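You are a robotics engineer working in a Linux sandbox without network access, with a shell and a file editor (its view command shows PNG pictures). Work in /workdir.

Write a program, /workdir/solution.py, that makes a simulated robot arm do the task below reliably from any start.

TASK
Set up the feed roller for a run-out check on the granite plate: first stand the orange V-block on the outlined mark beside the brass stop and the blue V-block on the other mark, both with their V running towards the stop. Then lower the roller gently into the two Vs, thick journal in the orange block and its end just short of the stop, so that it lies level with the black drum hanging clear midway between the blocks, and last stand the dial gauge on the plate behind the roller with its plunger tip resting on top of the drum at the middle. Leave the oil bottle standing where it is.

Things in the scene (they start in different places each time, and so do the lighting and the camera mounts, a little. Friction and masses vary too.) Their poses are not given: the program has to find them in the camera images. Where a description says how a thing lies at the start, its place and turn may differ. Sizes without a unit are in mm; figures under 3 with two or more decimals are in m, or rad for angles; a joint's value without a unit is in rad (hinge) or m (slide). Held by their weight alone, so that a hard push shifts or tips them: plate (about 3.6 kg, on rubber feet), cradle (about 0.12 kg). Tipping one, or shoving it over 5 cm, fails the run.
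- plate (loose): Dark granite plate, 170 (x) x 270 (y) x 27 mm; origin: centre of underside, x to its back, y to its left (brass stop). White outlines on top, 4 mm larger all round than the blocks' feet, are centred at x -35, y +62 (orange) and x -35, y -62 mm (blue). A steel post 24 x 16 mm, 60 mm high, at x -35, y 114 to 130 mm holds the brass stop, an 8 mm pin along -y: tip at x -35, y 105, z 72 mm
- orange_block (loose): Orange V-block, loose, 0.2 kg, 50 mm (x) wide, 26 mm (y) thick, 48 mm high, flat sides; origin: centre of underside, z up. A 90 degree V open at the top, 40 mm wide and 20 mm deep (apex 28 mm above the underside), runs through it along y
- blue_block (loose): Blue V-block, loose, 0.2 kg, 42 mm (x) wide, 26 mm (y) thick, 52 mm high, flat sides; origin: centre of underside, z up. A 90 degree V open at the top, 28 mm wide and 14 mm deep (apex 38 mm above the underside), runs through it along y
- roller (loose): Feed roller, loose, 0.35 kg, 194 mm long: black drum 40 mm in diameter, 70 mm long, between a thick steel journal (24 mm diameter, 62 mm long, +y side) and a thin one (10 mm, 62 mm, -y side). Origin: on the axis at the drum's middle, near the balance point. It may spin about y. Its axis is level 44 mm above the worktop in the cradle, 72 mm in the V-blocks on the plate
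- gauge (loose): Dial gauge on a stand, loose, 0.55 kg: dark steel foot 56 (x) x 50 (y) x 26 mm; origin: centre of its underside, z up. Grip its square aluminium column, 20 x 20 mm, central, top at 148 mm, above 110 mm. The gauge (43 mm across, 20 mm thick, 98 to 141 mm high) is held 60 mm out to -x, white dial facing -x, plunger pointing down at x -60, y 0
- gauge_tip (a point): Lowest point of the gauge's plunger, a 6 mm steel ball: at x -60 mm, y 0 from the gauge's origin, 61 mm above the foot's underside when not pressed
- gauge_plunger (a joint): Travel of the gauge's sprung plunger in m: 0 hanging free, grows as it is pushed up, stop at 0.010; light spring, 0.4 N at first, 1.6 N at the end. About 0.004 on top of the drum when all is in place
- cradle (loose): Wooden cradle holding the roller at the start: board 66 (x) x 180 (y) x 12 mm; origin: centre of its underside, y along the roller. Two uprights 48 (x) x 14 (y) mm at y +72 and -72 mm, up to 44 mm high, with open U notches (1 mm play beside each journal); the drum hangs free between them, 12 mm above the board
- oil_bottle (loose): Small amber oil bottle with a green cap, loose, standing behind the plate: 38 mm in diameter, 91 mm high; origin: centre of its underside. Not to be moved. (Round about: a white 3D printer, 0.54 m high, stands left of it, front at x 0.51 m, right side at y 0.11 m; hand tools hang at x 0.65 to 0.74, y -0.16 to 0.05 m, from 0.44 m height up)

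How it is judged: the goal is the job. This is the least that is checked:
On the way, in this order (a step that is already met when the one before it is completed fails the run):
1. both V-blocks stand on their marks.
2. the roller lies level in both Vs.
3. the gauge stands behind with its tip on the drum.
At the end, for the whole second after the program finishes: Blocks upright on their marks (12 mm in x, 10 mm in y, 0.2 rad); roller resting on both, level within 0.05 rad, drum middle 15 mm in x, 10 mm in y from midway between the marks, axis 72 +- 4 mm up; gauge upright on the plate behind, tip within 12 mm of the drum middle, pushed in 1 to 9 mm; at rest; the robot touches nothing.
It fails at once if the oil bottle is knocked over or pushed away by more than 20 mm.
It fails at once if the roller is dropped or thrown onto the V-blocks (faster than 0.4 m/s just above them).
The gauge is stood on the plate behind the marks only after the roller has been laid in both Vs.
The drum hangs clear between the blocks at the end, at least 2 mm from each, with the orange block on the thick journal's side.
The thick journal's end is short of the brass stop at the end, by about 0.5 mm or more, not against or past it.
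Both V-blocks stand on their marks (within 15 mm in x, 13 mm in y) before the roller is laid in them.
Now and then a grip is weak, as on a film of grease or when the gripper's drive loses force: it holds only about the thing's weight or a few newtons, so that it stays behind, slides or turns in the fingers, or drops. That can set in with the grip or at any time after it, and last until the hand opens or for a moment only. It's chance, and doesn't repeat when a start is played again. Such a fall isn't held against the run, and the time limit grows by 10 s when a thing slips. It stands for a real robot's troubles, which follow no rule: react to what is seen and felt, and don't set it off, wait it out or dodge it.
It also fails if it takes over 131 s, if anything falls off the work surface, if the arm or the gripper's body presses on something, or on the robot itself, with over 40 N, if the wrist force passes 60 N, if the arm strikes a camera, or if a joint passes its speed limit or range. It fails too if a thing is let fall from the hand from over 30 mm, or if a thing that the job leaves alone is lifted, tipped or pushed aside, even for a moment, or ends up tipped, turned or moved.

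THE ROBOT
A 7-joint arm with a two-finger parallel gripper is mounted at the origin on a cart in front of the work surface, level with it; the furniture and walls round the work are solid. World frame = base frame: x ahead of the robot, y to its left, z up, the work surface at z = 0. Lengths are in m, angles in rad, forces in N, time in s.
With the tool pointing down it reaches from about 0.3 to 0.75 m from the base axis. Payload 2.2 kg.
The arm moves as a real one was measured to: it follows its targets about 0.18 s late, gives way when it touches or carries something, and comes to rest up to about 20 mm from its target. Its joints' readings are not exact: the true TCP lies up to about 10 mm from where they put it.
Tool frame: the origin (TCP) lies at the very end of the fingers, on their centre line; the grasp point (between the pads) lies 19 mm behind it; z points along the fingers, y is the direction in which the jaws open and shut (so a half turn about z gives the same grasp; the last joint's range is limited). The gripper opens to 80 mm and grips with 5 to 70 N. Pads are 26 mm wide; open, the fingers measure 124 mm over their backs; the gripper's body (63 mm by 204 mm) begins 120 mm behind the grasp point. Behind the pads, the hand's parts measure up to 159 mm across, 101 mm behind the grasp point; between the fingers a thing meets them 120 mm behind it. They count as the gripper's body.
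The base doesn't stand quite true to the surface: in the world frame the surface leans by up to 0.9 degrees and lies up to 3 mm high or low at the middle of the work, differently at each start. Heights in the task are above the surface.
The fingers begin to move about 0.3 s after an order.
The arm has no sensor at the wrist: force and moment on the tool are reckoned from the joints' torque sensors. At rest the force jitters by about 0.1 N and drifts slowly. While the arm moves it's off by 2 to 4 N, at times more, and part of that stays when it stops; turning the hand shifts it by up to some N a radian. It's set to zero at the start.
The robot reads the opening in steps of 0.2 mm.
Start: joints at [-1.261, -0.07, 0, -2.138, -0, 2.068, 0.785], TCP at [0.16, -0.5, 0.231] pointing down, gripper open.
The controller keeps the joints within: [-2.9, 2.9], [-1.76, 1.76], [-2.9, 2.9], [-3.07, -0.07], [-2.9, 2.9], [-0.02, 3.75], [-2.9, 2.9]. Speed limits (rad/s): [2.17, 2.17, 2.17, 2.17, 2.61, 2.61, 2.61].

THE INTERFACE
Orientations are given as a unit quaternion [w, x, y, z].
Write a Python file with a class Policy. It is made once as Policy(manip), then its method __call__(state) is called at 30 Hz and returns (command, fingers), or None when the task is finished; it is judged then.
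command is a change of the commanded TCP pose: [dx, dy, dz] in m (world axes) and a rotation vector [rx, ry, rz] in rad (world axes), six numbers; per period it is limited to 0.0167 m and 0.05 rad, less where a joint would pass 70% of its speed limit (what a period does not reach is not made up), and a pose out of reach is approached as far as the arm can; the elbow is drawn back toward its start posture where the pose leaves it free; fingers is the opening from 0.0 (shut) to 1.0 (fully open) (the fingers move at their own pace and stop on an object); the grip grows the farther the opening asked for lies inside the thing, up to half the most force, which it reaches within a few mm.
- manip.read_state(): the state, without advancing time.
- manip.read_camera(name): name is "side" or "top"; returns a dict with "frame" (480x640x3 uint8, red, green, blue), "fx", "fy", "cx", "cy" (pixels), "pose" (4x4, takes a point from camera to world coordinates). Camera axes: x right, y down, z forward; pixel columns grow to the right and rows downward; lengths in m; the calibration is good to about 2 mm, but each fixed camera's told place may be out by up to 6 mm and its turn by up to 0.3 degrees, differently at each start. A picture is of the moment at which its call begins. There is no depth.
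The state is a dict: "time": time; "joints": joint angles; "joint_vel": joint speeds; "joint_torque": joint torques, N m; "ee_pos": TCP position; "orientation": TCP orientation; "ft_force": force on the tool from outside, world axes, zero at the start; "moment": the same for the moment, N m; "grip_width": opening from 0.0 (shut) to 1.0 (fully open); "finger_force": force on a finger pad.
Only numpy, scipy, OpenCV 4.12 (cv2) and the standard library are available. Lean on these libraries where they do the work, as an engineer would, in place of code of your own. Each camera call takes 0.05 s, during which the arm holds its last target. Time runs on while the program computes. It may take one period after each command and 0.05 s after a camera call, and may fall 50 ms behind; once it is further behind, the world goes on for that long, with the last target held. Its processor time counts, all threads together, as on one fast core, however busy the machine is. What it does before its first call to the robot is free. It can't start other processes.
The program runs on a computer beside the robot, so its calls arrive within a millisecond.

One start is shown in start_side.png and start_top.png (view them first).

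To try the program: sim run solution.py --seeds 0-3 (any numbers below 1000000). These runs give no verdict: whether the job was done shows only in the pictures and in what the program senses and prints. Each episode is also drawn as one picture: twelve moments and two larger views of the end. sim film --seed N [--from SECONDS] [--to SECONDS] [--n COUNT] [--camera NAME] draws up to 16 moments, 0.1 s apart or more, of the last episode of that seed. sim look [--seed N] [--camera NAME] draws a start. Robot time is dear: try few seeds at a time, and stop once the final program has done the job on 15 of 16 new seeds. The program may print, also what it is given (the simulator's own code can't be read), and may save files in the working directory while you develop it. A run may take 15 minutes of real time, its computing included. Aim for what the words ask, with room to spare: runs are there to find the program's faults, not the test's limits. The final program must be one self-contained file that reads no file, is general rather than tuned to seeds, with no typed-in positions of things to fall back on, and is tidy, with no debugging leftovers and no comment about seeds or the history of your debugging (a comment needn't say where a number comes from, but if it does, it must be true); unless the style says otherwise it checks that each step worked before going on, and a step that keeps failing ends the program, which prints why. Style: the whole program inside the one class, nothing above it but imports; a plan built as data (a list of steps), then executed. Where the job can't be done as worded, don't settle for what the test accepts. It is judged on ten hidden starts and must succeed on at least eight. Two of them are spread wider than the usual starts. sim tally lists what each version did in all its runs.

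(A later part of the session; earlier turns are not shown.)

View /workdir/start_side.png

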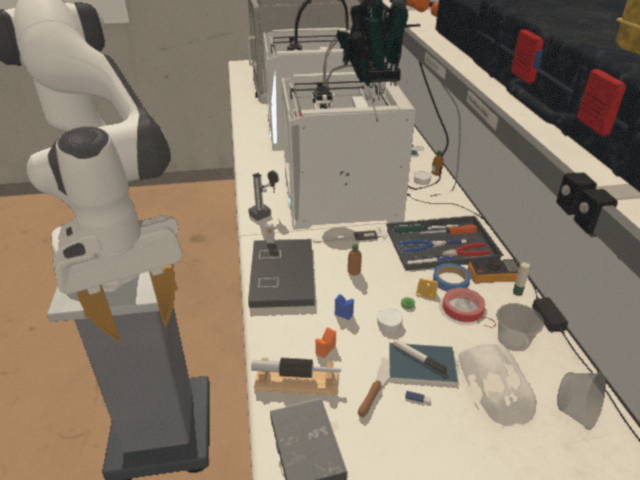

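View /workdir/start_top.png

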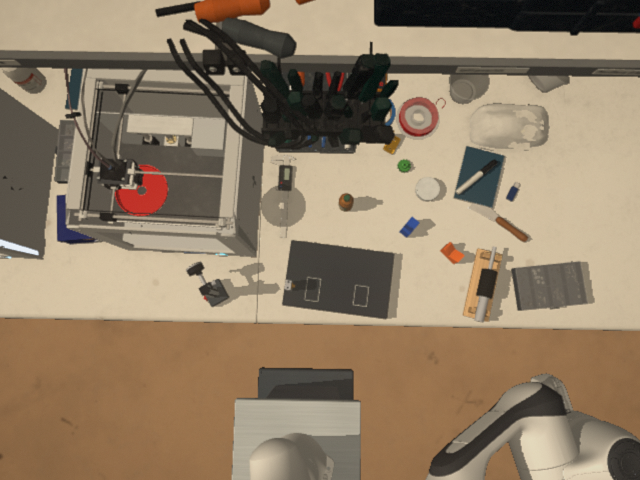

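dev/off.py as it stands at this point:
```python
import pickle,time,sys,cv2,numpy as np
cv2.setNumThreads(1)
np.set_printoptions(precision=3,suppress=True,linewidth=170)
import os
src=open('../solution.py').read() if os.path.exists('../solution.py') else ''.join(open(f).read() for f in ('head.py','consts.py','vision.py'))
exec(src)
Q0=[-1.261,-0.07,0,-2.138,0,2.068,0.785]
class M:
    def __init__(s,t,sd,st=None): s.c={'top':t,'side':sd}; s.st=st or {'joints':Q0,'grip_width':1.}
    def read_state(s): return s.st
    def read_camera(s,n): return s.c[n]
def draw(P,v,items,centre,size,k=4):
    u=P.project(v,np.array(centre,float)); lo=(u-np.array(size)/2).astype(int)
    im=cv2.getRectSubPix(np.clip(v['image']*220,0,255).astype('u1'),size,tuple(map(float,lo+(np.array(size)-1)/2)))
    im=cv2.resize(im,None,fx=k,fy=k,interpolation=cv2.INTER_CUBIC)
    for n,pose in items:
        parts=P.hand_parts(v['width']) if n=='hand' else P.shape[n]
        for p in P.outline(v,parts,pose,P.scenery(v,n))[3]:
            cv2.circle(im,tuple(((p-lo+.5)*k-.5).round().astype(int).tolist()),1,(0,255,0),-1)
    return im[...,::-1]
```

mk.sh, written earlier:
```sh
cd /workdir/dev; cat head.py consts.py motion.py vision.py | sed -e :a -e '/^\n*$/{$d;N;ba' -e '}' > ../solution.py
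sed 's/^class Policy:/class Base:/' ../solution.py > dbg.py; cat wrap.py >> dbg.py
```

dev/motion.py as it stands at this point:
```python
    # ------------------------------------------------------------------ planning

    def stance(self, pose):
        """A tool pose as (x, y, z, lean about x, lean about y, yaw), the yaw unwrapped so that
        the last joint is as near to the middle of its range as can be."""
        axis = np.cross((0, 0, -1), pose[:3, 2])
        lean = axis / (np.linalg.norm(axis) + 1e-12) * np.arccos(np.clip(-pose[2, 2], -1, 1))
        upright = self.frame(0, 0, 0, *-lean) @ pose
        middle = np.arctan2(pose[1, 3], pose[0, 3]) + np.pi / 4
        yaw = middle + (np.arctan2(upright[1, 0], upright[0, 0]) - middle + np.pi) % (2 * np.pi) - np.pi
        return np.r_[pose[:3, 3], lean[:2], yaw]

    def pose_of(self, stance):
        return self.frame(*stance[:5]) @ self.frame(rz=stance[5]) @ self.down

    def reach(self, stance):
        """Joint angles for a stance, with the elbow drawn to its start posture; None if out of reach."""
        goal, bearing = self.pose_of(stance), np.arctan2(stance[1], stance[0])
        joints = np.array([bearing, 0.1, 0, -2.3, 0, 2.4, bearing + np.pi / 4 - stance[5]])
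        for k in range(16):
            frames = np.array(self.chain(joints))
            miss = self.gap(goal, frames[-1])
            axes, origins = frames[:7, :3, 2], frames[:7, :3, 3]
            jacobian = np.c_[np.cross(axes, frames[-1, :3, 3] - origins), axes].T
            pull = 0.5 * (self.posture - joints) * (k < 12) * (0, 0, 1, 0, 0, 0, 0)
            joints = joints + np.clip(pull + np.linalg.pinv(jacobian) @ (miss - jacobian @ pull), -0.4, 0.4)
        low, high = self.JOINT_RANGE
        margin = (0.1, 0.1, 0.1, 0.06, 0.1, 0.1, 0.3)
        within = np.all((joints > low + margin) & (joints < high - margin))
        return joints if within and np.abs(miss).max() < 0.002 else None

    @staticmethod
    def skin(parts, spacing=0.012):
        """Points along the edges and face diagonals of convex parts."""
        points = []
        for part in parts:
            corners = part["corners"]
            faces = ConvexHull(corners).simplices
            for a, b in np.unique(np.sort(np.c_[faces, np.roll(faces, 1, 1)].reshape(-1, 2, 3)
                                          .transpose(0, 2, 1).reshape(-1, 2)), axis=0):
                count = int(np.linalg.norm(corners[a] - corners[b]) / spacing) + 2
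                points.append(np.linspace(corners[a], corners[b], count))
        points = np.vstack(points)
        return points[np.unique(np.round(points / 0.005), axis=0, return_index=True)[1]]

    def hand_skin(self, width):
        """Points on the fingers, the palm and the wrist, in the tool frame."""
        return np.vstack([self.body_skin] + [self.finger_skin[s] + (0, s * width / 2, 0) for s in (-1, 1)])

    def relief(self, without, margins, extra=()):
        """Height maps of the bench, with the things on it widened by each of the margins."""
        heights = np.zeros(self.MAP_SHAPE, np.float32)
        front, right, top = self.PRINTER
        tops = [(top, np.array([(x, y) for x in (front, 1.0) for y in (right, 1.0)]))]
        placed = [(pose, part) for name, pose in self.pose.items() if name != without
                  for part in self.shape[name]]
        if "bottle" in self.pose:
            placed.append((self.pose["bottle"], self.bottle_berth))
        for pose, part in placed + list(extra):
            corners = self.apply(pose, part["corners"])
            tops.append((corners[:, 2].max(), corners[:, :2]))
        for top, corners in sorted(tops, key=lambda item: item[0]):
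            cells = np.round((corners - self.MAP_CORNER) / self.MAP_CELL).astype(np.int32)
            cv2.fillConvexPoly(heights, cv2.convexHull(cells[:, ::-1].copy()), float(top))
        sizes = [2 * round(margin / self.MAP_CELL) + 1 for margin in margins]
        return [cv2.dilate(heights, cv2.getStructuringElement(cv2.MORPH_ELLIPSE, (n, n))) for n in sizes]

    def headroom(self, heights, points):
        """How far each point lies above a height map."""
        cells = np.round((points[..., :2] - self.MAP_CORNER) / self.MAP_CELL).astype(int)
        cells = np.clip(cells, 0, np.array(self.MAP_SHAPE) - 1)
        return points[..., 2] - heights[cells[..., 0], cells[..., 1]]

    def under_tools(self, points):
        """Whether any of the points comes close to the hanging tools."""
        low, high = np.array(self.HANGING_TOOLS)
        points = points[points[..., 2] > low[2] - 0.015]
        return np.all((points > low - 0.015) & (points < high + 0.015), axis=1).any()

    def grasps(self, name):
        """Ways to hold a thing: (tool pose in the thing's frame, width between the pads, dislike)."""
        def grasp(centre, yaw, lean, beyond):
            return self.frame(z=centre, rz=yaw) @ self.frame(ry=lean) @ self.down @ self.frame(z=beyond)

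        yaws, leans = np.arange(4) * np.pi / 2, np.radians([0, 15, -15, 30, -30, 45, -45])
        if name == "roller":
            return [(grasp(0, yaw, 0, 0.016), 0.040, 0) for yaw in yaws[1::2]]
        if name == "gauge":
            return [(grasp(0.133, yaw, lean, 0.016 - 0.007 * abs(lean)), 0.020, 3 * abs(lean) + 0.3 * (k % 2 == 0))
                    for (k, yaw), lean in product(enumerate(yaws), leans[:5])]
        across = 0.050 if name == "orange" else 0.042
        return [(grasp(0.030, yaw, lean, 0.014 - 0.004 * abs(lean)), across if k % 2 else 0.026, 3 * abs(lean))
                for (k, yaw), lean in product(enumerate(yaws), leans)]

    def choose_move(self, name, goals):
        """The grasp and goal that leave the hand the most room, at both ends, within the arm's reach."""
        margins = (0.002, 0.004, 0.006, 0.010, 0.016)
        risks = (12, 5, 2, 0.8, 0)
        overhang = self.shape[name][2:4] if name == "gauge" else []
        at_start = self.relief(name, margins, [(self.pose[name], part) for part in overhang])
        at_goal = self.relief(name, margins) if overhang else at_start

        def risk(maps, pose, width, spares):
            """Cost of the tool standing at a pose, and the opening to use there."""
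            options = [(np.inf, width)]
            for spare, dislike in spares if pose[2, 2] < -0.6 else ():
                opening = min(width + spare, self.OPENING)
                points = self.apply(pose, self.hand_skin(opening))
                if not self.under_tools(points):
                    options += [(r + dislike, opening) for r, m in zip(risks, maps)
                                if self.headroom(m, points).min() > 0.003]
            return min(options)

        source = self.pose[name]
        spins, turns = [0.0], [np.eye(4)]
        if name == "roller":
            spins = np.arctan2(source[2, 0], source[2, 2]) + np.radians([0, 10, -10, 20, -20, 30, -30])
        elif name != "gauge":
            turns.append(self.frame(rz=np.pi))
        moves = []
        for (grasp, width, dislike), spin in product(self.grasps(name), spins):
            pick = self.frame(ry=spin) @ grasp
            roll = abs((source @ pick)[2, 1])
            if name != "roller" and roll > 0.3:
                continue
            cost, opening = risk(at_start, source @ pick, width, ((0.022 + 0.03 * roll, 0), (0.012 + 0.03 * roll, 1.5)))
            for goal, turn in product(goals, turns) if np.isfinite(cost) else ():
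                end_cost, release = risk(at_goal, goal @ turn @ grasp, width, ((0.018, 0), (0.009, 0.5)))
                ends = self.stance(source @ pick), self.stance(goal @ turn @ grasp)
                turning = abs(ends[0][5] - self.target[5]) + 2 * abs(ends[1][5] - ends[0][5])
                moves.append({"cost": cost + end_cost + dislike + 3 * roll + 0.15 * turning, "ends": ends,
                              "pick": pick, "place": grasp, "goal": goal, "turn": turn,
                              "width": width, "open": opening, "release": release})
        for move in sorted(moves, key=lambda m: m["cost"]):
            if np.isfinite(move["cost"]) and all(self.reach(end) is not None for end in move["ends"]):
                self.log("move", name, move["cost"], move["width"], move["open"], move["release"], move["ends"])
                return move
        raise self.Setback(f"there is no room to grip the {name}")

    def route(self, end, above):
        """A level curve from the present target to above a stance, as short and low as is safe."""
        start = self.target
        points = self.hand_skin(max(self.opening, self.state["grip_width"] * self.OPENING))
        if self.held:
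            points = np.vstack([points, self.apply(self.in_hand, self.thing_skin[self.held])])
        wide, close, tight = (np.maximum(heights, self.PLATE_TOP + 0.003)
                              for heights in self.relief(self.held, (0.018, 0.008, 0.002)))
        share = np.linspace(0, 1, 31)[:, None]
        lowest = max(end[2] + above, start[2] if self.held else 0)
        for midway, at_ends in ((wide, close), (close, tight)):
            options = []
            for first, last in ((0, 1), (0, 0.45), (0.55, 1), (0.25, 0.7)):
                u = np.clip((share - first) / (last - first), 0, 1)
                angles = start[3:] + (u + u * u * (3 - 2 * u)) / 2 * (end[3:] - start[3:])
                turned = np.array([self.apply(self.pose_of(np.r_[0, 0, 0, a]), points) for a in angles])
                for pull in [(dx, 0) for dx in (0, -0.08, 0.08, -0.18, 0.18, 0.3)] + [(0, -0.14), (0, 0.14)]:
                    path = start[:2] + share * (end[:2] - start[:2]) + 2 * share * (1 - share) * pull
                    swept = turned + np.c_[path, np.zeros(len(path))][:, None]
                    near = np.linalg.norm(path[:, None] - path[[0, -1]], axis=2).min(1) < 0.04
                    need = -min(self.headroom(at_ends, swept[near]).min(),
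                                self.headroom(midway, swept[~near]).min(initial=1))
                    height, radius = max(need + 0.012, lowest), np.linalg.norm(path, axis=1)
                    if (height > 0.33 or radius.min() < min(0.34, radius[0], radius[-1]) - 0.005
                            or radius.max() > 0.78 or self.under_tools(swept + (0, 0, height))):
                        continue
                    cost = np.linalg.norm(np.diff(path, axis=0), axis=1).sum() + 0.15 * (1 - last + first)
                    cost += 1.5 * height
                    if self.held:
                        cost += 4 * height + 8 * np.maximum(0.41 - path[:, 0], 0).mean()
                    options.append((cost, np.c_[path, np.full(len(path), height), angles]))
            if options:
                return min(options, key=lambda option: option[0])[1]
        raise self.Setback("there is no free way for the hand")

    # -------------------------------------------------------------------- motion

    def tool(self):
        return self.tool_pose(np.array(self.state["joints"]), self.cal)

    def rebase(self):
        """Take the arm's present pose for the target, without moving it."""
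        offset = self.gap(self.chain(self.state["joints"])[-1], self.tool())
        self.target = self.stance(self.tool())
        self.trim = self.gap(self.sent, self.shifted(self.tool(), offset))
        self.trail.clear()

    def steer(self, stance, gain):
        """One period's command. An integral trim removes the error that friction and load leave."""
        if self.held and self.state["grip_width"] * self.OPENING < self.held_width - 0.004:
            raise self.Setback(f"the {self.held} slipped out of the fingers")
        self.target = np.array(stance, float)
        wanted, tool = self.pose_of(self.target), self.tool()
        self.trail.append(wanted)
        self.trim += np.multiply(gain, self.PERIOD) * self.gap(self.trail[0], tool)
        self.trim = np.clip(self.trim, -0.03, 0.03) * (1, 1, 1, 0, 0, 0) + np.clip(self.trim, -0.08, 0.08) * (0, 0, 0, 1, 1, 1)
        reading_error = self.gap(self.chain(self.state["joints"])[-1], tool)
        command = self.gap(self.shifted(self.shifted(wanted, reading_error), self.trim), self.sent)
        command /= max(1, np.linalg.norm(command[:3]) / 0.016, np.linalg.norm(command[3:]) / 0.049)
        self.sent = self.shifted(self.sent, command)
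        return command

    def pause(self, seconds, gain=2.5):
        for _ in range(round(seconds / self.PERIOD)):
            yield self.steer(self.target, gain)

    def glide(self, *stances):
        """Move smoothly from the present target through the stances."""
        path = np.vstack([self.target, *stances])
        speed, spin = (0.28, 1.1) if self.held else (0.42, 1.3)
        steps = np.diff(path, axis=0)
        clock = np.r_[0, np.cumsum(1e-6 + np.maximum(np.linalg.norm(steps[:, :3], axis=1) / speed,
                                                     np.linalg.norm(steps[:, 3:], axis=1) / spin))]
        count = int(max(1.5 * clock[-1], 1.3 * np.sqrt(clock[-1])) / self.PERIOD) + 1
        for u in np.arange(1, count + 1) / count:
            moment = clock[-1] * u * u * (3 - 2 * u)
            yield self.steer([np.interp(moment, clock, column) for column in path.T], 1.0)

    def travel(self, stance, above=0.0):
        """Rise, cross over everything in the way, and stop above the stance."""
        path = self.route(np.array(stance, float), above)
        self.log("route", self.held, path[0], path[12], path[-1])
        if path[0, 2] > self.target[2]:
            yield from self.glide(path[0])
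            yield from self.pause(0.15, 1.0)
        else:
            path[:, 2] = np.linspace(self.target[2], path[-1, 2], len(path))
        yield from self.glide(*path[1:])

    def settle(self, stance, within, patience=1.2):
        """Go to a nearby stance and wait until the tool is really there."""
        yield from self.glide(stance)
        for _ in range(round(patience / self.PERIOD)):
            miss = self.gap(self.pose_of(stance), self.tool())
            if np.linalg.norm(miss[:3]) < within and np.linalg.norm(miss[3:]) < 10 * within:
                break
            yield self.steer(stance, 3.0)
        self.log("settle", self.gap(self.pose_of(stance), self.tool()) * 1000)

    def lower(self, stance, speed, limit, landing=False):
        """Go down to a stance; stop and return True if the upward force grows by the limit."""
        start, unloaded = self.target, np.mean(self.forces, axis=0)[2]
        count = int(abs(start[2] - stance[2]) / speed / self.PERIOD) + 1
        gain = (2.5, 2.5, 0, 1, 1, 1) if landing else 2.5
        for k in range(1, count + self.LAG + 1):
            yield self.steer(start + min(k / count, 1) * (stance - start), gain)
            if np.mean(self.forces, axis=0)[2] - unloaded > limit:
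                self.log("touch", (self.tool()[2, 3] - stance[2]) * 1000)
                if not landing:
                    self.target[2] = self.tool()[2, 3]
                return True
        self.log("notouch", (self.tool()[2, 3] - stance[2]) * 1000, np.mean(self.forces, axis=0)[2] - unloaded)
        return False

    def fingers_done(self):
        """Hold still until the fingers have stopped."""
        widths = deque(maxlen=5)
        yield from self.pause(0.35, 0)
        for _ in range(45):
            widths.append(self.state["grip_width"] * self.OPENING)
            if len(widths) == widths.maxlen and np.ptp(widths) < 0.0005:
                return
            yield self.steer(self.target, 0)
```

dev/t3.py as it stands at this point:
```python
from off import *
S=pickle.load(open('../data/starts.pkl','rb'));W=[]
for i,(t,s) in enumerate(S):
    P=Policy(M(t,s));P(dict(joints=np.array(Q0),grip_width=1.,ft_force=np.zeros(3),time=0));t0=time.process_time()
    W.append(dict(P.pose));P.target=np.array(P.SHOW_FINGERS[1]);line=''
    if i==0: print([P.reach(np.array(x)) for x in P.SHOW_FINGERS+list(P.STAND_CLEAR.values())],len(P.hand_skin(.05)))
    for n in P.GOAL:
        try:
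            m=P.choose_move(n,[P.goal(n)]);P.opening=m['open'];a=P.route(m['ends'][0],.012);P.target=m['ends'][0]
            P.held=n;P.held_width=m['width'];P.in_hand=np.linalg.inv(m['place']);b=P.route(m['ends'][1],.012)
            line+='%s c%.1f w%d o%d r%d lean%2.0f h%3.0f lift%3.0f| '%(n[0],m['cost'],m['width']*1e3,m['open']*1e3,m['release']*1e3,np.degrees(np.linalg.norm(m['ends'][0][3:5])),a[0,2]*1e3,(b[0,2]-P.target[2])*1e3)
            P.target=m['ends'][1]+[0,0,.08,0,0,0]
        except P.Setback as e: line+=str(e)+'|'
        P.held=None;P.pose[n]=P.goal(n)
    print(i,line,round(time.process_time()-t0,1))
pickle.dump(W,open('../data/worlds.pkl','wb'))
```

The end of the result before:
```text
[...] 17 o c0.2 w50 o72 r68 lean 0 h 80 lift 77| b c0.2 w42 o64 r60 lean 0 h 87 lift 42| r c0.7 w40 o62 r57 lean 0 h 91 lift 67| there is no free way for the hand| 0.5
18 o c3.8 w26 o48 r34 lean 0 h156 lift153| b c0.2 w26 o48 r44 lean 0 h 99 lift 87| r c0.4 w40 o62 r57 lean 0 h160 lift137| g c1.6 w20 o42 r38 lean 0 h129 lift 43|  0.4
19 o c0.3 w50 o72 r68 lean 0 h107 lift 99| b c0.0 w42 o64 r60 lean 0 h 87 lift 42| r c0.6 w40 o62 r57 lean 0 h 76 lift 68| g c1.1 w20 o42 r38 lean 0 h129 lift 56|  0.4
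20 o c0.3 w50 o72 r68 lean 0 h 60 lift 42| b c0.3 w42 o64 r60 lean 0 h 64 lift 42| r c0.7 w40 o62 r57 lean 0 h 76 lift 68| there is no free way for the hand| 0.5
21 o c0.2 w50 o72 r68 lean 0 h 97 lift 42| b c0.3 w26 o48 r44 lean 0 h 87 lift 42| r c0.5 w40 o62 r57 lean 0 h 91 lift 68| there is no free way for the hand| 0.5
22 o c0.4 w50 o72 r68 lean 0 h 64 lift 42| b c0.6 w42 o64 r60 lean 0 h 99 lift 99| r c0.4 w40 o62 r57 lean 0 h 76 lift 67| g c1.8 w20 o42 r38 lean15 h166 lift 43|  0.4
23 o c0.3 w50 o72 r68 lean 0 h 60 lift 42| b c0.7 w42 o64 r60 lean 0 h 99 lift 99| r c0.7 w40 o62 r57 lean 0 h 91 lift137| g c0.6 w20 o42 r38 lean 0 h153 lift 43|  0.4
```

```bash
cd /workdir/dev; python3 - <<'E'
s=open('motion.py').read()
s=s.replace('''        for move in sorted(moves, key=lambda m: m["cost"]):
            if np.isfinite(move["cost"]) and all(self.reach(end) is not None for end in move["ends"]):
                self.log("move", name, move["cost"], move["width"], move["open"], move["release"], move["ends"])
                return move
        raise self.Setback(f"there is no room to grip the {name}")
''','''        feasible = []
        for move in sorted(moves, key=lambda m: m["cost"])[:30]:
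            if len(feasible) == 4 or move["cost"] >= min((c for c, _ in feasible), default=np.inf):
                break
            if all(self.reach(end) is not None for end in move["ends"]):
                length, path = self.route(*move["ends"], 0.012, move["width"], name, np.linalg.inv(move["pick"]))
                if path is not None:
                    feasible.append((move["cost"] + 2 * length, move))
        if not feasible:
            raise self.Setback(f"there is no room to move the {name}")
        move = min(feasible, key=lambda option: option[0])[1]
        self.log("move", name, move["cost"], move["width"], move["open"], move["release"], move["ends"])
        return move
''')
s=s.replace('''    def route(self, end, above):
        """A level curve from the present target to above a stance, as short and low as is safe."""
        start = self.target
        points = self.hand_skin(max(self.opening, self.state["grip_width"] * self.OPENING))
        if self.held:
            points = np.vstack([points, self.apply(self.in_hand, self.thing_skin[self.held])])
''','''    def route(self, start, end, above, width, load, in_hand):
        """The cost and stances of a level curve from above start to above end, short and low."""
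        points = self.hand_skin(width)
        if load:
            points = np.vstack([points, self.apply(in_hand, self.thing_skin[load])])
''').replace("self.relief(self.held, (0.018","self.relief(load, (0.018").replace("start[2] if self.held else 0","start[2] if load else 0").replace("""                    if self.held:
                        cost += 4""","""                    if load:
                        cost += 4""").replace('''option[0])[1]
        raise self.Setback("there is no free way for the hand")''','''option[0])
        return np.inf, None''').replace('''        path = self.route(np.array(stance, float), above)
''','''        width = max(self.opening, self.state["grip_width"] * self.OPENING)
        _, path = self.route(self.target, np.array(stance, float), above, width, self.held, self.in_hand)
        if path is None:
            raise self.Setback("there is no free way for the hand")
''')
open('motion.py','w').write(s)
s=open('t3.py').read()
s=s.replace("P.route(m['ends'][0],.012)","P.route(P.target,m['ends'][0],.012,.08,None,None)[1]").replace("P.route(m['ends'][1],.012)","P.route(P.target,m['ends'][1],.012,m['width'],n,np.linalg.inv(m['pick']))[1]")
open('t3.py','w').write(s)
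E
sh mk.sh; OMP_NUM_THREADS=1 python3 t3.py | cut -c 1-3,85-; cd ..; sim run dev/dbg.py --seeds 1
```

```text
[ar408, -0.016, -2.827,  0.228,  2.963,  0.483]), array([ 0.738, -0.317,  0.   , -2.374,  0.   ,  2.057,  1.523]), array([-1.19 , -0.052,  0.   , -2.041,  0.   ,  1.989,  0.795])] 573
0 oc0.5 w40 o62 r57 lean 0 h 91 lift 68| g c1.3 w20 o42 r38 lean 0 h129 lift 43|  1.4
1 oc0.7 w40 o62 r57 lean 0 h 75 lift 68| g c1.5 w20 o42 r38 lean 0 h160 lift104|  1.3
2 oc0.4 w40 o62 r57 lean 0 h 91 lift 67| g c1.5 w20 o42 r38 lean 0 h160 lift104|  1.2
3 oc0.7 w40 o62 r57 lean 0 h 91 lift137| g c1.1 w20 o42 r38 lean 0 h129 lift 43|  1.3
4 oc0.5 w40 o62 r57 lean 0 h100 lift 67| g c1.8 w20 o42 r38 lean 0 h153 lift 43|  1.3
5 oc0.5 w40 o62 r57 lean 0 h 91 lift 68| g c4.5 w20 o42 r38 lean30 h156 lift104|  1.3
6 oc0.7 w40 o62 r57 lean 0 h 76 lift 68| g c1.2 w20 o42 r38 lean 0 h160 lift104|  1.5
7 oc0.7 w40 o62 r57 lean 0 h 76 lift 68| g c1.8 w20 o42 r38 lean 0 h160 lift104|  1.2
8 oc0.7 w40 o62 r57 lean 0 h 77 lift 67| there is no room to move the gauge| 1.2
9 oc0.5 w40 o62 r57 lean 0 h 91 lift 68| g c1.5 w20 o42 r38 lean 0 h160 lift104|  1.3
10  c0.7 w40 o62 r57 lean 0 h 76 lift 68| g c1.3 w20 o42 r38 lean 0 h153 lift104|  1.5
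11  c0.7 w40 o62 r57 lean 0 h160 lift131| g c1.3 w20 o42 r38 lean 0 h129 lift 43|  1.3
12  c5.3 w40 o62 r57 lean20 h163 lift136| g c1.4 w20 o42 r38 lean 0 h129 lift 43|  1.2
13  c0.4 w40 o62 r57 lean 0 h 91 lift 67| g c2.0 w20 o42 r38 lean 0 h160 lift104|  1.4
14  c0.6 w40 o62 r57 lean 0 h 91 lift136| g c0.6 w20 o42 r38 lean 0 h153 lift 43|  1.4
15  c0.8 w40 o62 r57 lean 0 h 80 lift 68| g c1.0 w20 o42 r38 lean 0 h160 lift 43|  1.3
16  c0.4 w40 o62 r57 lean 0 h 91 lift 68| g c0.6 w20 o42 r38 lean 0 h160 lift 91|  1.3
17  c0.7 w40 o62 r57 lean 0 h 91 lift 67| g c3.1 w20 o42 r38 lean30 h165 lift106|  1.5
18  c0.4 w40 o62 r57 lean 0 h160 lift102| g c1.7 w20 o42 r38 lean 0 h129 lift 43|  1.3
19  c0.6 w40 o62 r57 lean 0 h 76 lift 68| g c1.1 w20 o42 r38 lean 0 h129 lift 56|  1.3
20  c0.7 w40 o62 r57 lean 0 h 76 lift 68| there is no room to move the gauge| 1.1
21  c0.5 w40 o62 r57 lean 0 h 91 lift 68| g c13.7 w20 o42 r38 lean 0 h153 lift104|  1.4
22  c0.4 w40 o62 r57 lean 0 h 76 lift 67| g c1.8 w20 o42 r38 lean15 h166 lift 43|  1.3
23  c0.7 w40 o62 r57 lean 0 h 91 lift137| g c0.6 w20 o42 r38 lean 0 h153 lift 43|  1.3
seed 1: ran (65.54 s, 3.12 s of it while the program computed)
  peaks (forces smoothed over 0.04 s; joint_speed as a share of its limit): {'wrist_N': 6.39, 'joint_speed': 0.71}
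  printed:
    3.1 fingers 0.92 [-0.47  5.17 -7.88 16.85  2.1  -5.55]
    4.8 fingers 0.85 [ 0.744 -0.207  0.43   2.21  -1.237 -2.733]
    4.8 move orange 3.37 0.03 0.05 0.03 (array([ 0.411,  0.153,  0.018,  0.071, -0.251,  0.274]), array([ 0.415, -0.024,  0.044,  0.027, -0.26 ,  0.133]))
    4.8 route None [ 0.497 -0.046  0.066  0.005 -0.546  0.009] [ 0.463  0.101  0.066  0.03  -0.435  0.109] [ 0.411  0.153  0.066  0.071 -0.251  0.274]
    6.6 fingers 0.87 [-0.115 -0.269 -0.168 -0.414 -0.042 -0.797]
    8.0 settle [-2.034 -1.716  0.104 -2.886 -1.71   2.158]
    8.8 notouch -3.5 -1.35
    10.0 settle [-4.681 -0.822 -0.971  1.599  2.651 -1.801]
    10.8 route orange [ 0.411  0.153  0.117  0.071 -0.25   0.275] [ 0.413  0.082  0.117  0.053 -0.254  0.221] [ 0.417 -0.024  0.117  0.024 -0.261  0.133]
    13.0 hold 0.95 [-0.23  0.23  0.79  5.05  7.44 -2.07]
    13.6 settle [ 1.59  0.91 -0.36  2.13 -4.67 -7.24]
    14.9 notouch -5.0 -0.05
    16.1 settle [-1.058  0.538  2.481  2.574 -0.364  0.409]
    17.2 notouch 7.9 2.82
    18.6 confirm orange 0.95 [-0.49 -1.53 -0.    2.06  5.78 20.17]
    18.6 move blue 0.38 0.04 0.06 0.06 (array([ 0.616, -0.25 ,  0.016,  0.001, -0.001,  0.744]), array([ 0.427, -0.148,  0.044, -0.011, -0.001,  1.702]))
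    18.6 route None [ 0.417 -0.024  0.09   0.024 -0.261  0.133] [ 0.497 -0.114  0.09   0.015 -0.163  0.363] [ 0.616 -0.25   0.09   0.001 -0.001  0.744]
    20.4 fingers 0.7 [-0.591  0.454  0.637  2.04   1.38  -0.275]
    21.2 settle [ -1.31  -1.09  -0.02 -15.39  -5.58  -5.51]
    22.4 notouch -5.19 1.28
    23.6 settle [-0.32   0.141  1.478 -0.354 -0.904 -0.158]
    24.3 route blue [ 0.616 -0.25   0.057  0.001 -0.001  0.743] [ 0.54  -0.209  0.057 -0.005 -0.001  1.104] [ 0.427 -0.147  0.057 -0.014 -0.001  1.702]
    26.6 hold 0.86 [ -0.14  -0.02  -0.29  -5.72 -17.6  -40.49]
    27.5 settle [  0.84  -1.13  -0.14  -0.62   4.83 -15.18]
    27.9 notouch 0.13 2.4
    29.1 settle [-1.744  0.572  1.921 -0.616 -2.072  0.752]
    30.2 notouch 6.63 0.95
    31.7 confirm orange 0.93 [-0.482 -0.423  0.001  4.115  6.137 -5.801]
    31.7 confirm blue 0.93 [  -1.15   -0.4    -0.     -8.76   43.56 3132.87]
    31.7 move roller 1.21 0.04 0.07 0.06 (array([ 0.504, -0.445,  0.027,  0.174,  0.009,  0.03 ]), array([ 0.418, -0.086,  0.056, -0.013, -0.001, -1.445]))
    31.7 route None [ 0.427 -0.147  0.092 -0.014 -0.001  1.702] [ 0.544 -0.266  0.092  0.057  0.002  1.073] [ 0.504 -0.445  0.092  0.174  0.009  0.03 ]
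    34.4 fingers 0.95 [-0.027 -0.323 -0.3   -0.894  0.296 -0.166]
    35.8 settle [ 0.798 -1.75  -0.281 -0.917  0.328 -5.396]
    36.9 notouch -5.04 -0.83
    38.1 settle [-2.135  2.168  0.411  5.398  6.345 -4.223]
    40.5 confirm orange 1.0 [-0.13 -1.86 -0.    4.97  6.1   8.04]
    40.5 confirm blue 0.81 [   -0.35    -2.15     0.01     9.73   -45.2  -3123.02]
    40.5 confirm roller 0.77 [  85.96 -362.65  -28.98   12.72   14.32 1463.87]
    40 s: trying again to lay the roller in the Vs: the fingers closed to 36 mm on the roller.
    40.5 move roller 0.44 0.04 0.06 0.06 (array([ 0.504, -0.448,  0.027, -0.   ,  0.003,  0.022]), array([ 0.418, -0.086,  0.056, -0.014, -0.002, -1.442]))
    40.5 route None [ 0.504 -0.445  0.081  0.174  0.009  0.03 ] [ 0.504 -0.446  0.081  0.109  0.007  0.027] [ 0.504 -0.448  0.081 -0.     0.003  0.022]
    41.6 fingers 0.94 [-0.007 -0.108 -0.091 -0.511  0.346  0.117]
    43.0 settle [ 2.541 -1.431  1.313  4.928 -3.93   0.621]
    43.9 notouch -4.36 2.54
    45.1 settle [-2.94   2.19   0.018  4.601  4.54   4.757]
    47.5 confirm orange 1.0 [-0.13 -1.87 -0.    5.28  5.71  8.  ]
    47.5 confirm blue 0.89 [  -1.16   -1.57    0.03   -9.16   46.8  3126.46]
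    47.5 confirm roller 0.79 [  85.92 -363.18  -29.02   12.97   14.57 1473.65]
    47 s: trying again to lay the roller in the Vs: the fingers closed to 36 mm on the roller.
    47.5 move roller 0.44 0.04 0.06 0.06 (array([ 0.504, -0.449,  0.027, -0.   ,  0.003,  0.026]), array([ 0.418, -0.086,  0.056, -0.015, -0.002, -1.448]))
    47.5 route None [ 0.504 -0.448  0.042 -0.     0.003  0.022] [ 0.504 -0.449  0.042 -0.     0.003  0.023] [ 0.504 -0.449  0.042 -0.     0.003  0.026]
    48.5 fingers 0.81 [-0.229 -0.007  0.021  0.031  0.619  0.09 ]
    48.8 settle [ 0.816 -0.966 -0.056 -4.702 -3.631  0.031]
    49.1 notouch 7.36 1.95
    50.3 settle [-0.291  0.401  1.049 -1.158  0.993 -0.468]
    52.6 confirm orange 1.0 [-0.11 -1.85 -0.    5.3   5.41  8.12]
    52.6 confirm blue 0.89 [  -1.04   -0.69    0.     -8.93   48.97 3131.96]
    52.6 confirm roller 0.83 [  86.   -363.73  -29.05   13.16   14.75 1478.9 ]
    53 s: trying again to lay the roller in the Vs: the fingers closed to 36 mm on the roller.
    52.6 move roller 0.44 0.04 0.06 0.06 (array([ 0.504, -0.449,  0.027, -0.   ,  0.003,  0.033]), array([ 0.418, -0.086,  0.056, -0.015, -0.002, -1.446]))
    52.6 route None [ 0.504 -0.449  0.042 -0.     0.003  0.027] [ 0.504 -0.449  0.042 -0.     0.003  0.029] [ 0.504 -0.449  0.042 -0.     0.003  0.033]
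    53.8 fingers 0.81 [-0.132  0.029  0.065  0.014  0.299  0.079]
    54.0 settle [-0.223 -1.861 -0.022 -5.898 -3.137  0.842]
    54.3 notouch 7.38 -1.45
    55.5 settle [ 0.014  0.062  1.029 -0.898  0.603  0.309]
    57.8 confirm orange 1.0 [-0.09 -1.88 -0.    5.23  5.11  7.38]
    57.8 confirm blue 0.85 [  -0.99   -1.02    0.     -8.59   50.75 3131.15]
    57.8 confirm roller 0.79 [  85.98 -364.18  -29.08   13.33   14.74 1478.31]
    58 s: trying again to lay the roller in the Vs: the fingers closed to 36 mm on the roller.
    57.8 move roller 0.96 0.04 0.07 0.06 (array([ 0.504, -0.447,  0.027,  0.174,  0.008,  0.032]), array([ 0.418, -0.086,  0.056, -0.015, -0.002, -1.446]))
    57.8 route None [ 0.504 -0.449  0.048 -0.     0.003  0.033] [ 0.504 -0.449  0.048  0.066  0.005  0.033] [ 0.504 -0.447  0.048  0.174  0.008  0.032]
    58.9 fingers 1.0 [ 0.025 -0.017 -0.008  0.005 -0.121  0.005]
    60.4 settle [-0.976 -0.464  1.462 -6.413  5.611  3.362]
    60.8 notouch 6.17 1.23
    61.7 settle [ 0.256 -0.529  0.645  3.404  3.833 -3.171]
    64.0 confirm orange 1.0 [-0.1  -1.86 -0.    5.05  4.78  8.1 ]
    64.0 confirm blue 0.88 [  -0.65   -1.57   -0.     -8.49   52.04 3139.26]
    64.0 confirm roller 0.75 [  86.21 -365.53  -29.12   13.25   14.47 1470.06]
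    Giving up: cannot lay the roller in the Vs: the fingers closed to 36 mm on the roller.
    id 3723582
seed 1 drawn, picture: /workdir/pics/film_26_1.png
1 run
```

View /workdir/pics/film_26_1.png

```bash
cd /workdir/dev; cat > pl.py <<'E'
import pickle,sys,cv2,numpy as np
rec,sh=pickle.load(open('../data/r%s.pkl'%sys.argv[1],'rb'));t0,t1=map(float,sys.argv[2:4])
rec=[r for r in rec if t0<=r[0]['time']<=t1];t=np.array([r[0]['time'] for r in rec])
tg=np.array([r[1] for r in rec]);ac=np.array([r[2] for r in rec]);dl=np.vstack([tg[:1]]*5+[tg[:-5]])
panels=[('z mm',np.c_[tg[:,2],ac[:,2]]*1e3),('err xyz mm',np.clip((ac-dl)[:,:3]*1e3,-15,15)),('err rot mrad',np.clip((ac-dl)[:,3:]*1e3,-80,80)),('F',np.array([r[0]['ft_force'] for r in rec])),('width,ff',np.array([[r[0]['grip_width']*80,r[0]['finger_force']] for r in rec]))]
W,H=1800,260;o=[]
for n,d in panels:
    im=np.full((H,W,3),255,'u1');lo,hi=d.min(),d.max()+1e-6
    for k in range(int(t0)+1,int(t1)+1):
        x=int((k-t0)/(t1-t0)*W);cv2.line(im,(x,0),(x,H),(225,)*3);cv2.putText(im,str(k),(x,H-3),0,.4,(0,0,0))
    st=min([s for s in (1,2,5,10,20,50,100) if (hi-lo)/s<11])
    for v in np.arange(np.ceil(lo/st)*st,hi,st):
        y=int(H-15-(v-lo)/(hi-lo)*(H-30));cv2.line(im,(0,y),(W,y),(225 if v else 150,)*3);cv2.putText(im,'%g'%v,(0,y),0,.4,(0,0,0))
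    for c,col in zip(d.T,[(0,0,255),(0,160,0),(255,0,0)]):
        cv2.polylines(im,[np.c_[(t-t0)/(t1-t0)*W,H-15-(c-lo)/(hi-lo)*(H-30)].astype('i4')],False,col,1,cv2.LINE_AA)
    cv2.putText(im,n,(50,15),0,.6,(0,0,0));o.append(im)
cv2.imwrite('../m.png',np.vstack(o))
E
python3 pl.py 3723582 4 41
```

View /workdir/m.png

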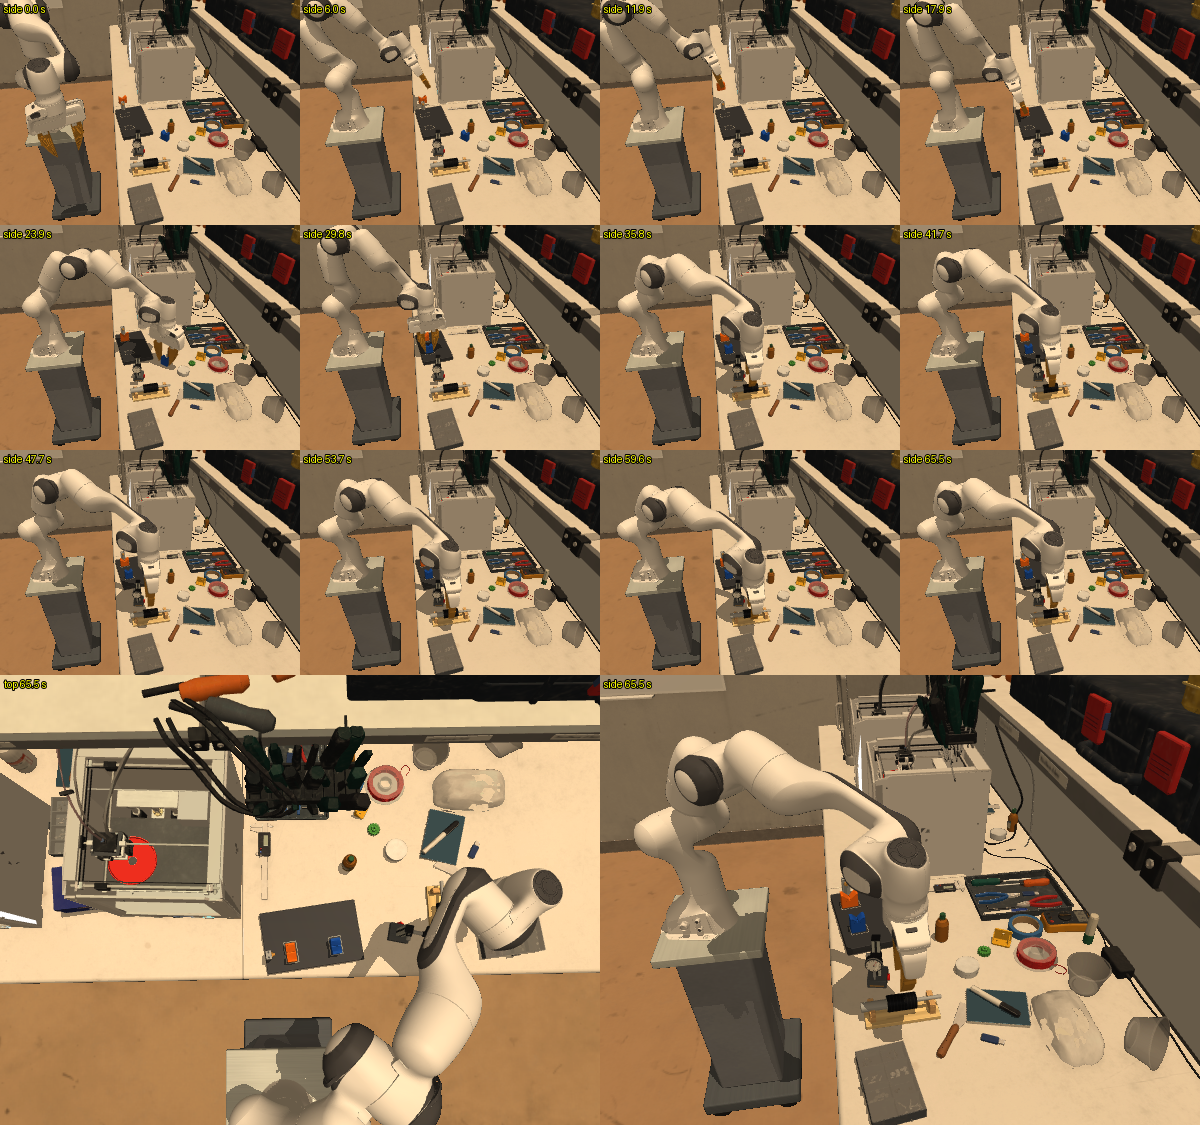

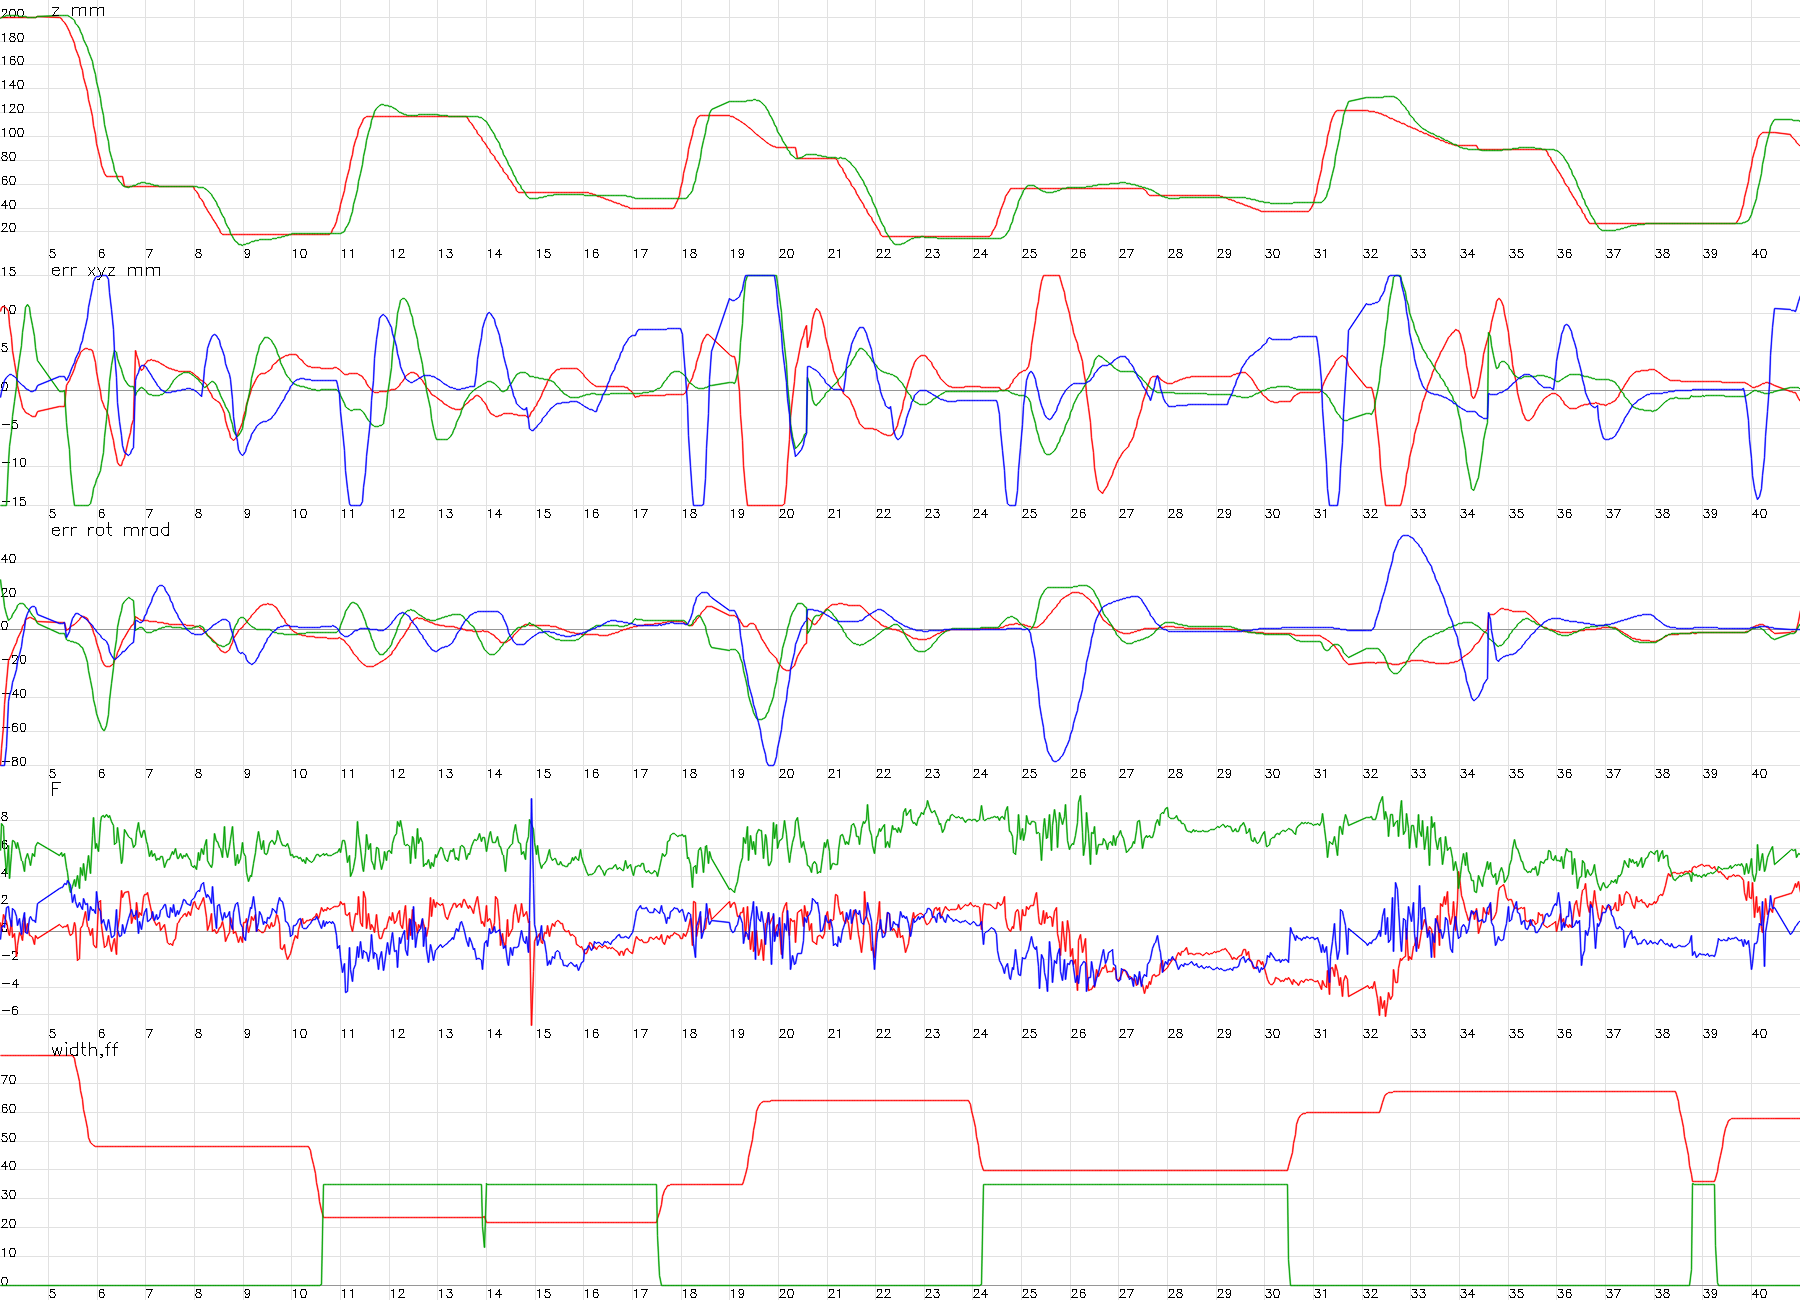

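```bash
cd /workdir/dev; cat > idn.py <<'E'
from off import *
from scipy.optimize import least_squares
rec,sh=pickle.load(open('../data/r3723582.pkl','rb'))
for r in rec:
    st=r[0]
    if 13.7<st['time']<14.2 or 14.75<st['time']<15.1 or 10.45<st['time']<10.7: print(round(st['time'],2),round(st['grip_width']*80,1),round(st['finger_force'],1),st['ft_force'],st['moment'],r[2][2].round(4))
log,_=pickle.load(open('../data/p1.pkl','rb'))
t=np.array([l[0]['time'] for l in log[1:]]);c=np.array([l[1] for l in log[1:]]);x=np.array([l[0]['ee_pos'] for l in log[1:]])
def sim(p):
    d,w,z=p[:3];tt=np.arange(t[0],t[-1],.005);idx=np.clip(np.searchsorted(t,tt-d),0,len(t)-1)
    u=np.array([np.interp(tt-d,t,c[:,k]) for k in range(3)]).T;y=u[0].copy();v=np.zeros(3);o=[]
    for ui in u: v+=.005*(w*w*(ui-y)-2*z*w*v);y=y+.005*v;o.append(y)
    o=np.array(o);return np.array([np.interp(t,tt,o[:,k]) for k in range(3)]).T
def res(p):
    e=sim(p)-x;return (e[6:]-e[:-6]).ravel()
r=least_squares(res,[.03,12,1.]);print(r.x,r.x[0]+2*r.x[2]/r.x[1],np.std(r.fun)*1e3)
e=(x-sim(r.x))*1e3
for i in range(0,len(t),8):print(round(t[i],1),e[i].round(1),((c[i]-c[i-1])*30e3).round(0))
E
python3 idn.py
```

```text
10.47 38.9 0.0 [1.11  5.386 0.881] [-0.114  0.459  0.466] 0.0189
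10.51 35.7 0.0 [1.321 5.583 1.084] [-0.116  0.434  0.484] 0.0188
10.54 32.3 0.0 [0.981 5.586 0.788] [-0.126  0.467  0.495] 0.0188
10.57 29.1 0.0 [1.173 5.426 0.589] [-0.151  0.516  0.465] 0.0188
10.61 25.8 0.3 [1.74  5.453 0.252] [-0.182  0.499  0.453] 0.0188
10.64 23.5 35.0 [1.466 5.66  0.77 ] [-0.004  0.517  0.502] 0.0188
10.68 23.5 35.0 [1.62  5.484 0.406] [-0.074  0.486  0.471] 0.0188
13.72 23.5 35.0 [ 1.312  6.508 -1.25 ] [-0.035  0.634  0.569] 0.1171
13.76 23.5 35.0 [ 1.747  6.658 -1.235] [-0.022  0.64   0.59 ] 0.1171
13.79 23.5 35.0 [ 2.344  6.542 -2.018] [-0.024  0.679  0.582] 0.117
13.82 23.5 35.0 [ 2.554  6.648 -1.91 ] [-0.035  0.663  0.599] 0.1167
13.86 23.5 35.0 [ 1.554  7.045 -1.942] [-0.02   0.675  0.611] 0.1162
13.89 23.5 35.0 [ 0.615  6.505 -2.09 ] [-0.036  0.718  0.575] 0.1156
13.93 23.4 20.3 [ 0.699  6.744 -2.731] [-0.005  0.805  0.58 ] 0.1147
13.96 23.9 13.2 [ 0.348  6.802 -0.826] [-0.034  0.662  0.579] 0.1137
13.99 21.9 35.2 [ 1.868  5.784 -0.652] [-0.013  0.579  0.508] 0.1123
14.03 21.7 35.0 [ 0.743  6.205 -1.039] [-0.023  0.682  0.551] 0.1107
14.06 21.7 35.0 [0.954 7.006 0.212] [-0.057  0.57   0.619] 0.1088
14.09 21.7 35.0 [ 0.794  7.198 -0.143] [-0.035  0.626  0.626] 0.1067
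14.12 21.7 35.0 [ 0.103  6.436 -0.059] [-0.034  0.61   0.546] 0.1044
14.16 21.7 35.0 [0.665 6.442 0.406] [-0.05   0.574  0.561] 0.102
14.19 21.7 35.0 [ 2.549  6.438 -0.095] [-0.03   0.617  0.588] 0.0994
14.76 21.7 35.0 [ 1.076  5.735 -0.66 ] [-0.046  0.577  0.497] 0.0545
14.79 21.7 35.0 [ 1.336  5.166 -0.819] [-0.055  0.568  0.472] 0.0526
14.82 21.7 35.0 [ 1.438  6.348 -0.324] [-0.062  0.536  0.581] 0.0508
14.86 21.7 35.0 [ 0.657  6.817 -1.494] [-0.041  0.651  0.597] 0.0493
14.89 21.7 35.0 [0.739 8.052 1.054] [0.396 0.154 0.66 ] 0.0481
14.93 21.7 35.0 [-6.721  7.681  9.611] [0.02  1.745 0.681] 0.0478
14.96 21.7 35.0 [-2.868  7.331  3.489] [0.091 0.977 0.631] 0.0478
14.99 21.7 35.0 [-0.691  6.401  0.522] [-0.008  0.763  0.54 ] 0.048
15.03 21.7 35.0 [-0.343  5.543 -0.139] [-0.057  0.674  0.486] 0.0482
15.06 21.7 35.0 [-0.402  6.228 -1.025] [-0.052  0.643  0.52 ] 0.0484
15.09 21.7 35.0 [-0.107  5.044 -0.493] [-0.063  0.592  0.428] 0.0487
[ 0.086 10.523  0.579] 0.1956019234381864 1.2458124716644812
0.1 [-0.2  0.1 -0.2] [ -6000. -20978.   1503.]
0.4 [-1.7  0.8 -1.7] [ 86. -31.  74.]
0.7 [-3.2  3.  -2.8] [130. -47. 112.]
0.9 [-2.3  5.8 -1. ] [139. -50. 119.]
1.2 [-2.1  7.1 -1.9] [112. -41.  96.]
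1.5 [-1.8  7.4 -3.5] [ 50. -18.  43.]
1.7 [-1.3  5.4 -5.4] [0. 0. 0.]
2.0 [ 0.4  2.8 -5.4] [0. 0. 0.]
2.3 [ 0.9  2.6 -4.7] [0. 0. 0.]
2.6 [ 0.7  2.5 -4.7] [0. 0. 0.]
2.9 [ 0.6  2.4 -4.7] [0. 0. 0.]
3.2 [ 0.4  2.3 -4.7] [0. 0. 0.]
3.4 [ 0.3  2.3 -4.7] [0. 0. 0.]
3.7 [ 0.2  2.2 -4.7] [0. 0. 0.]
4.1 [ 0.1  2.1 -4.7] [0. 0. 0.]
4.3 [ 1.5  2.9 -4.7] [0. 0. 0.]
4.6 [ 1.5  2.8 -4.7] [0. 0. 0.]
4.9 [ 2.3  3.2 -4.6] [0. 0. 0.]
5.1 [ 2.7  3.5 -4.5] [0. 0. 0.]
5.4 [ 2.8  3.5 -4.4] [0. 0. 0.]
5.7 [ 3.1  3.6 -4.4] [0. 0. 0.]
5.9 [ 3.1  3.6 -4.4] [0. 0. 0.]
6.2 [ 3.1  3.6 -4.4] [0. 0. 0.]
6.5 [ 3.1  3.6 -4.4] [0. 0. 0.]
6.8 [ 2.4  3.2 -4.4] [0. 0. 0.]
7.1 [-0.6  1.5 -4.5] [0. 0. 0.]
7.4 [-0.3  1.7 -4.6] [0. 0. 0.]
7.6 [-0.9  1.4 -4.7] [0. 0. 0.]
7.9 [-1.6  1.  -4.7] [0. 0. 0.]
8.2 [-1.9  0.8 -4.7] [0. 0. 0.]
8.5 [-1.8  0.8 -4.7] [ 5.  9. -7.]
8.8 [-0.8 -0.2 -2.9] [  74.  123. -104.]
9.1 [ 4.6 -5.5 -4.7] [ 111.  186. -158.]
9.3 [10.2 -6.6 -6.2] [ 119.  198. -169.]
9.6 [10.2 -2.9 -5.9] [  96.  160. -136.]
9.9 [ 7.1 -0.3 -6.5] [ 43.  72. -61.]
10.1 [ 2.8 -0.3 -5.4] [0. 0. 0.]
10.4 [ 2.4 -0.4 -5.2] [0. 0. 0.]
10.7 [ 2.1 -0.8 -5.1] [0. 0. 0.]
11.0 [ 2.1 -0.9 -5. ] [-6. 72.  0.]
11.3 [ 2.6 -0.8 -6.3] [-15. 190.   0.]
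11.6 [ 4.5 -2.5 -6.1] [-20. 246.   0.]
11.8 [ 5.9 -0.4 -4.4] [-19. 238.   0.]
12.1 [ 4.4  0.8 -3.5] [-13. 167.   0.]
12.4 [ 1.8 -1.2 -3.2] [-3. 32.  0.]
12.6 [-0.5 -3.9 -3.1] [0. 0. 0.]
12.9 [-1.  -2.  -3.3] [0. 0. 0.]
13.2 [-0.6 -0.5 -3. ] [0. 0. 0.]
13.5 [-0.2  1.3 -2.9] [0. 0. 0.]
13.8 [ 0.1  3.2 -2.5] [0. 0. 0.]
14.1 [-0.1  2.4 -2.2] [0. 0. 0.]
14.3 [-0.1  2.  -2. ] [0. 0. 0.]
14.6 [ 0.   1.8 -1.9] [0. 0. 0.]
14.9 [ 0.2  1.7 -2. ] [0. 0. 0.]
15.1 [ 0.3  1.9 -2.1] [0. 0. 0.]
15.4 [ 0.3  1.9 -2.1] [0. 0. 0.]
15.7 [ 0.3  1.9 -2.1] [0. 0. 0.]
16.0 [ 0.4  1.9 -2.1] [0. 0. 0.]
16.3 [ 4.5  1.2 -3.6] [0. 0. 0.]
16.6 [11.  -2.3 -6.1] [0. 0. 0.]
16.8 [ 8.1 -6.6 -4.8] [0. 0. 0.]
17.1 [ 0.7 -5.5 -6.4] [0. 0. 0.]
17.4 [-1.6 -3.6 -6. ] [0. 0. 0.]
17.6 [-1.5 -3.7 -5.9] [0. 0. 0.]
18.0 [-1.5 -3.7 -5.9] [-6. 44.  0.]
18.3 [ 0.8 -3.8 -5.7] [-21. 157.   0.]
18.5 [-1.5 -2.4 -9.9] [-30. 225.   0.]
18.8 [-2.5 -2.5 -7.7] [-33. 250.   0.]
19.1 [-5.2 -6.4 -0.3] [-31. 231.   0.]
19.3 [-4.9 -9.2  1.2] [-22. 168.   0.]
19.6 [-3.5 -7.3 -0.9] [-8. 61.  0.]
19.9 [-2.  -3.6 -3.6] [0. 0. 0.]
20.1 [-1.7 -1.8 -4.1] [0. 0. 0.]
20.4 [-1.9 -1.4 -3.1] [0. 0. 0.]
20.8 [-2.6 -1.4 -3.3] [ 0. 50.  0.]
21.0 [-4.1 -1.6 -3.2] [0. 0. 0.]
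21.3 [-4.1 -2.2 -3.4] [0. 0. 0.]
21.6 [-3.9 -2.  -3.4] [0. 0. 0.]
21.8 [-4.2 -1.9 -3.3] [0. 0. 0.]
22.1 [-4.3 -1.9 -3.3] [0. 0. 0.]
22.4 [-4.4 -1.9 -3.4] [0. 0. 0.]
22.7 [-4.  -1.9 -3.2] [  0. -40.   0.]
23.0 [-0.3  0.6 -2.7] [0. 0. 0.]
23.3 [-0.3  1.3 -2.5] [0. 0. 0.]
23.5 [-0.3  1.  -2.3] [0. 0. 0.]
23.8 [-0.3  1.  -2.1] [0. 0. 0.]
24.1 [-0.2  1.  -2. ] [0. 0. 0.]
```

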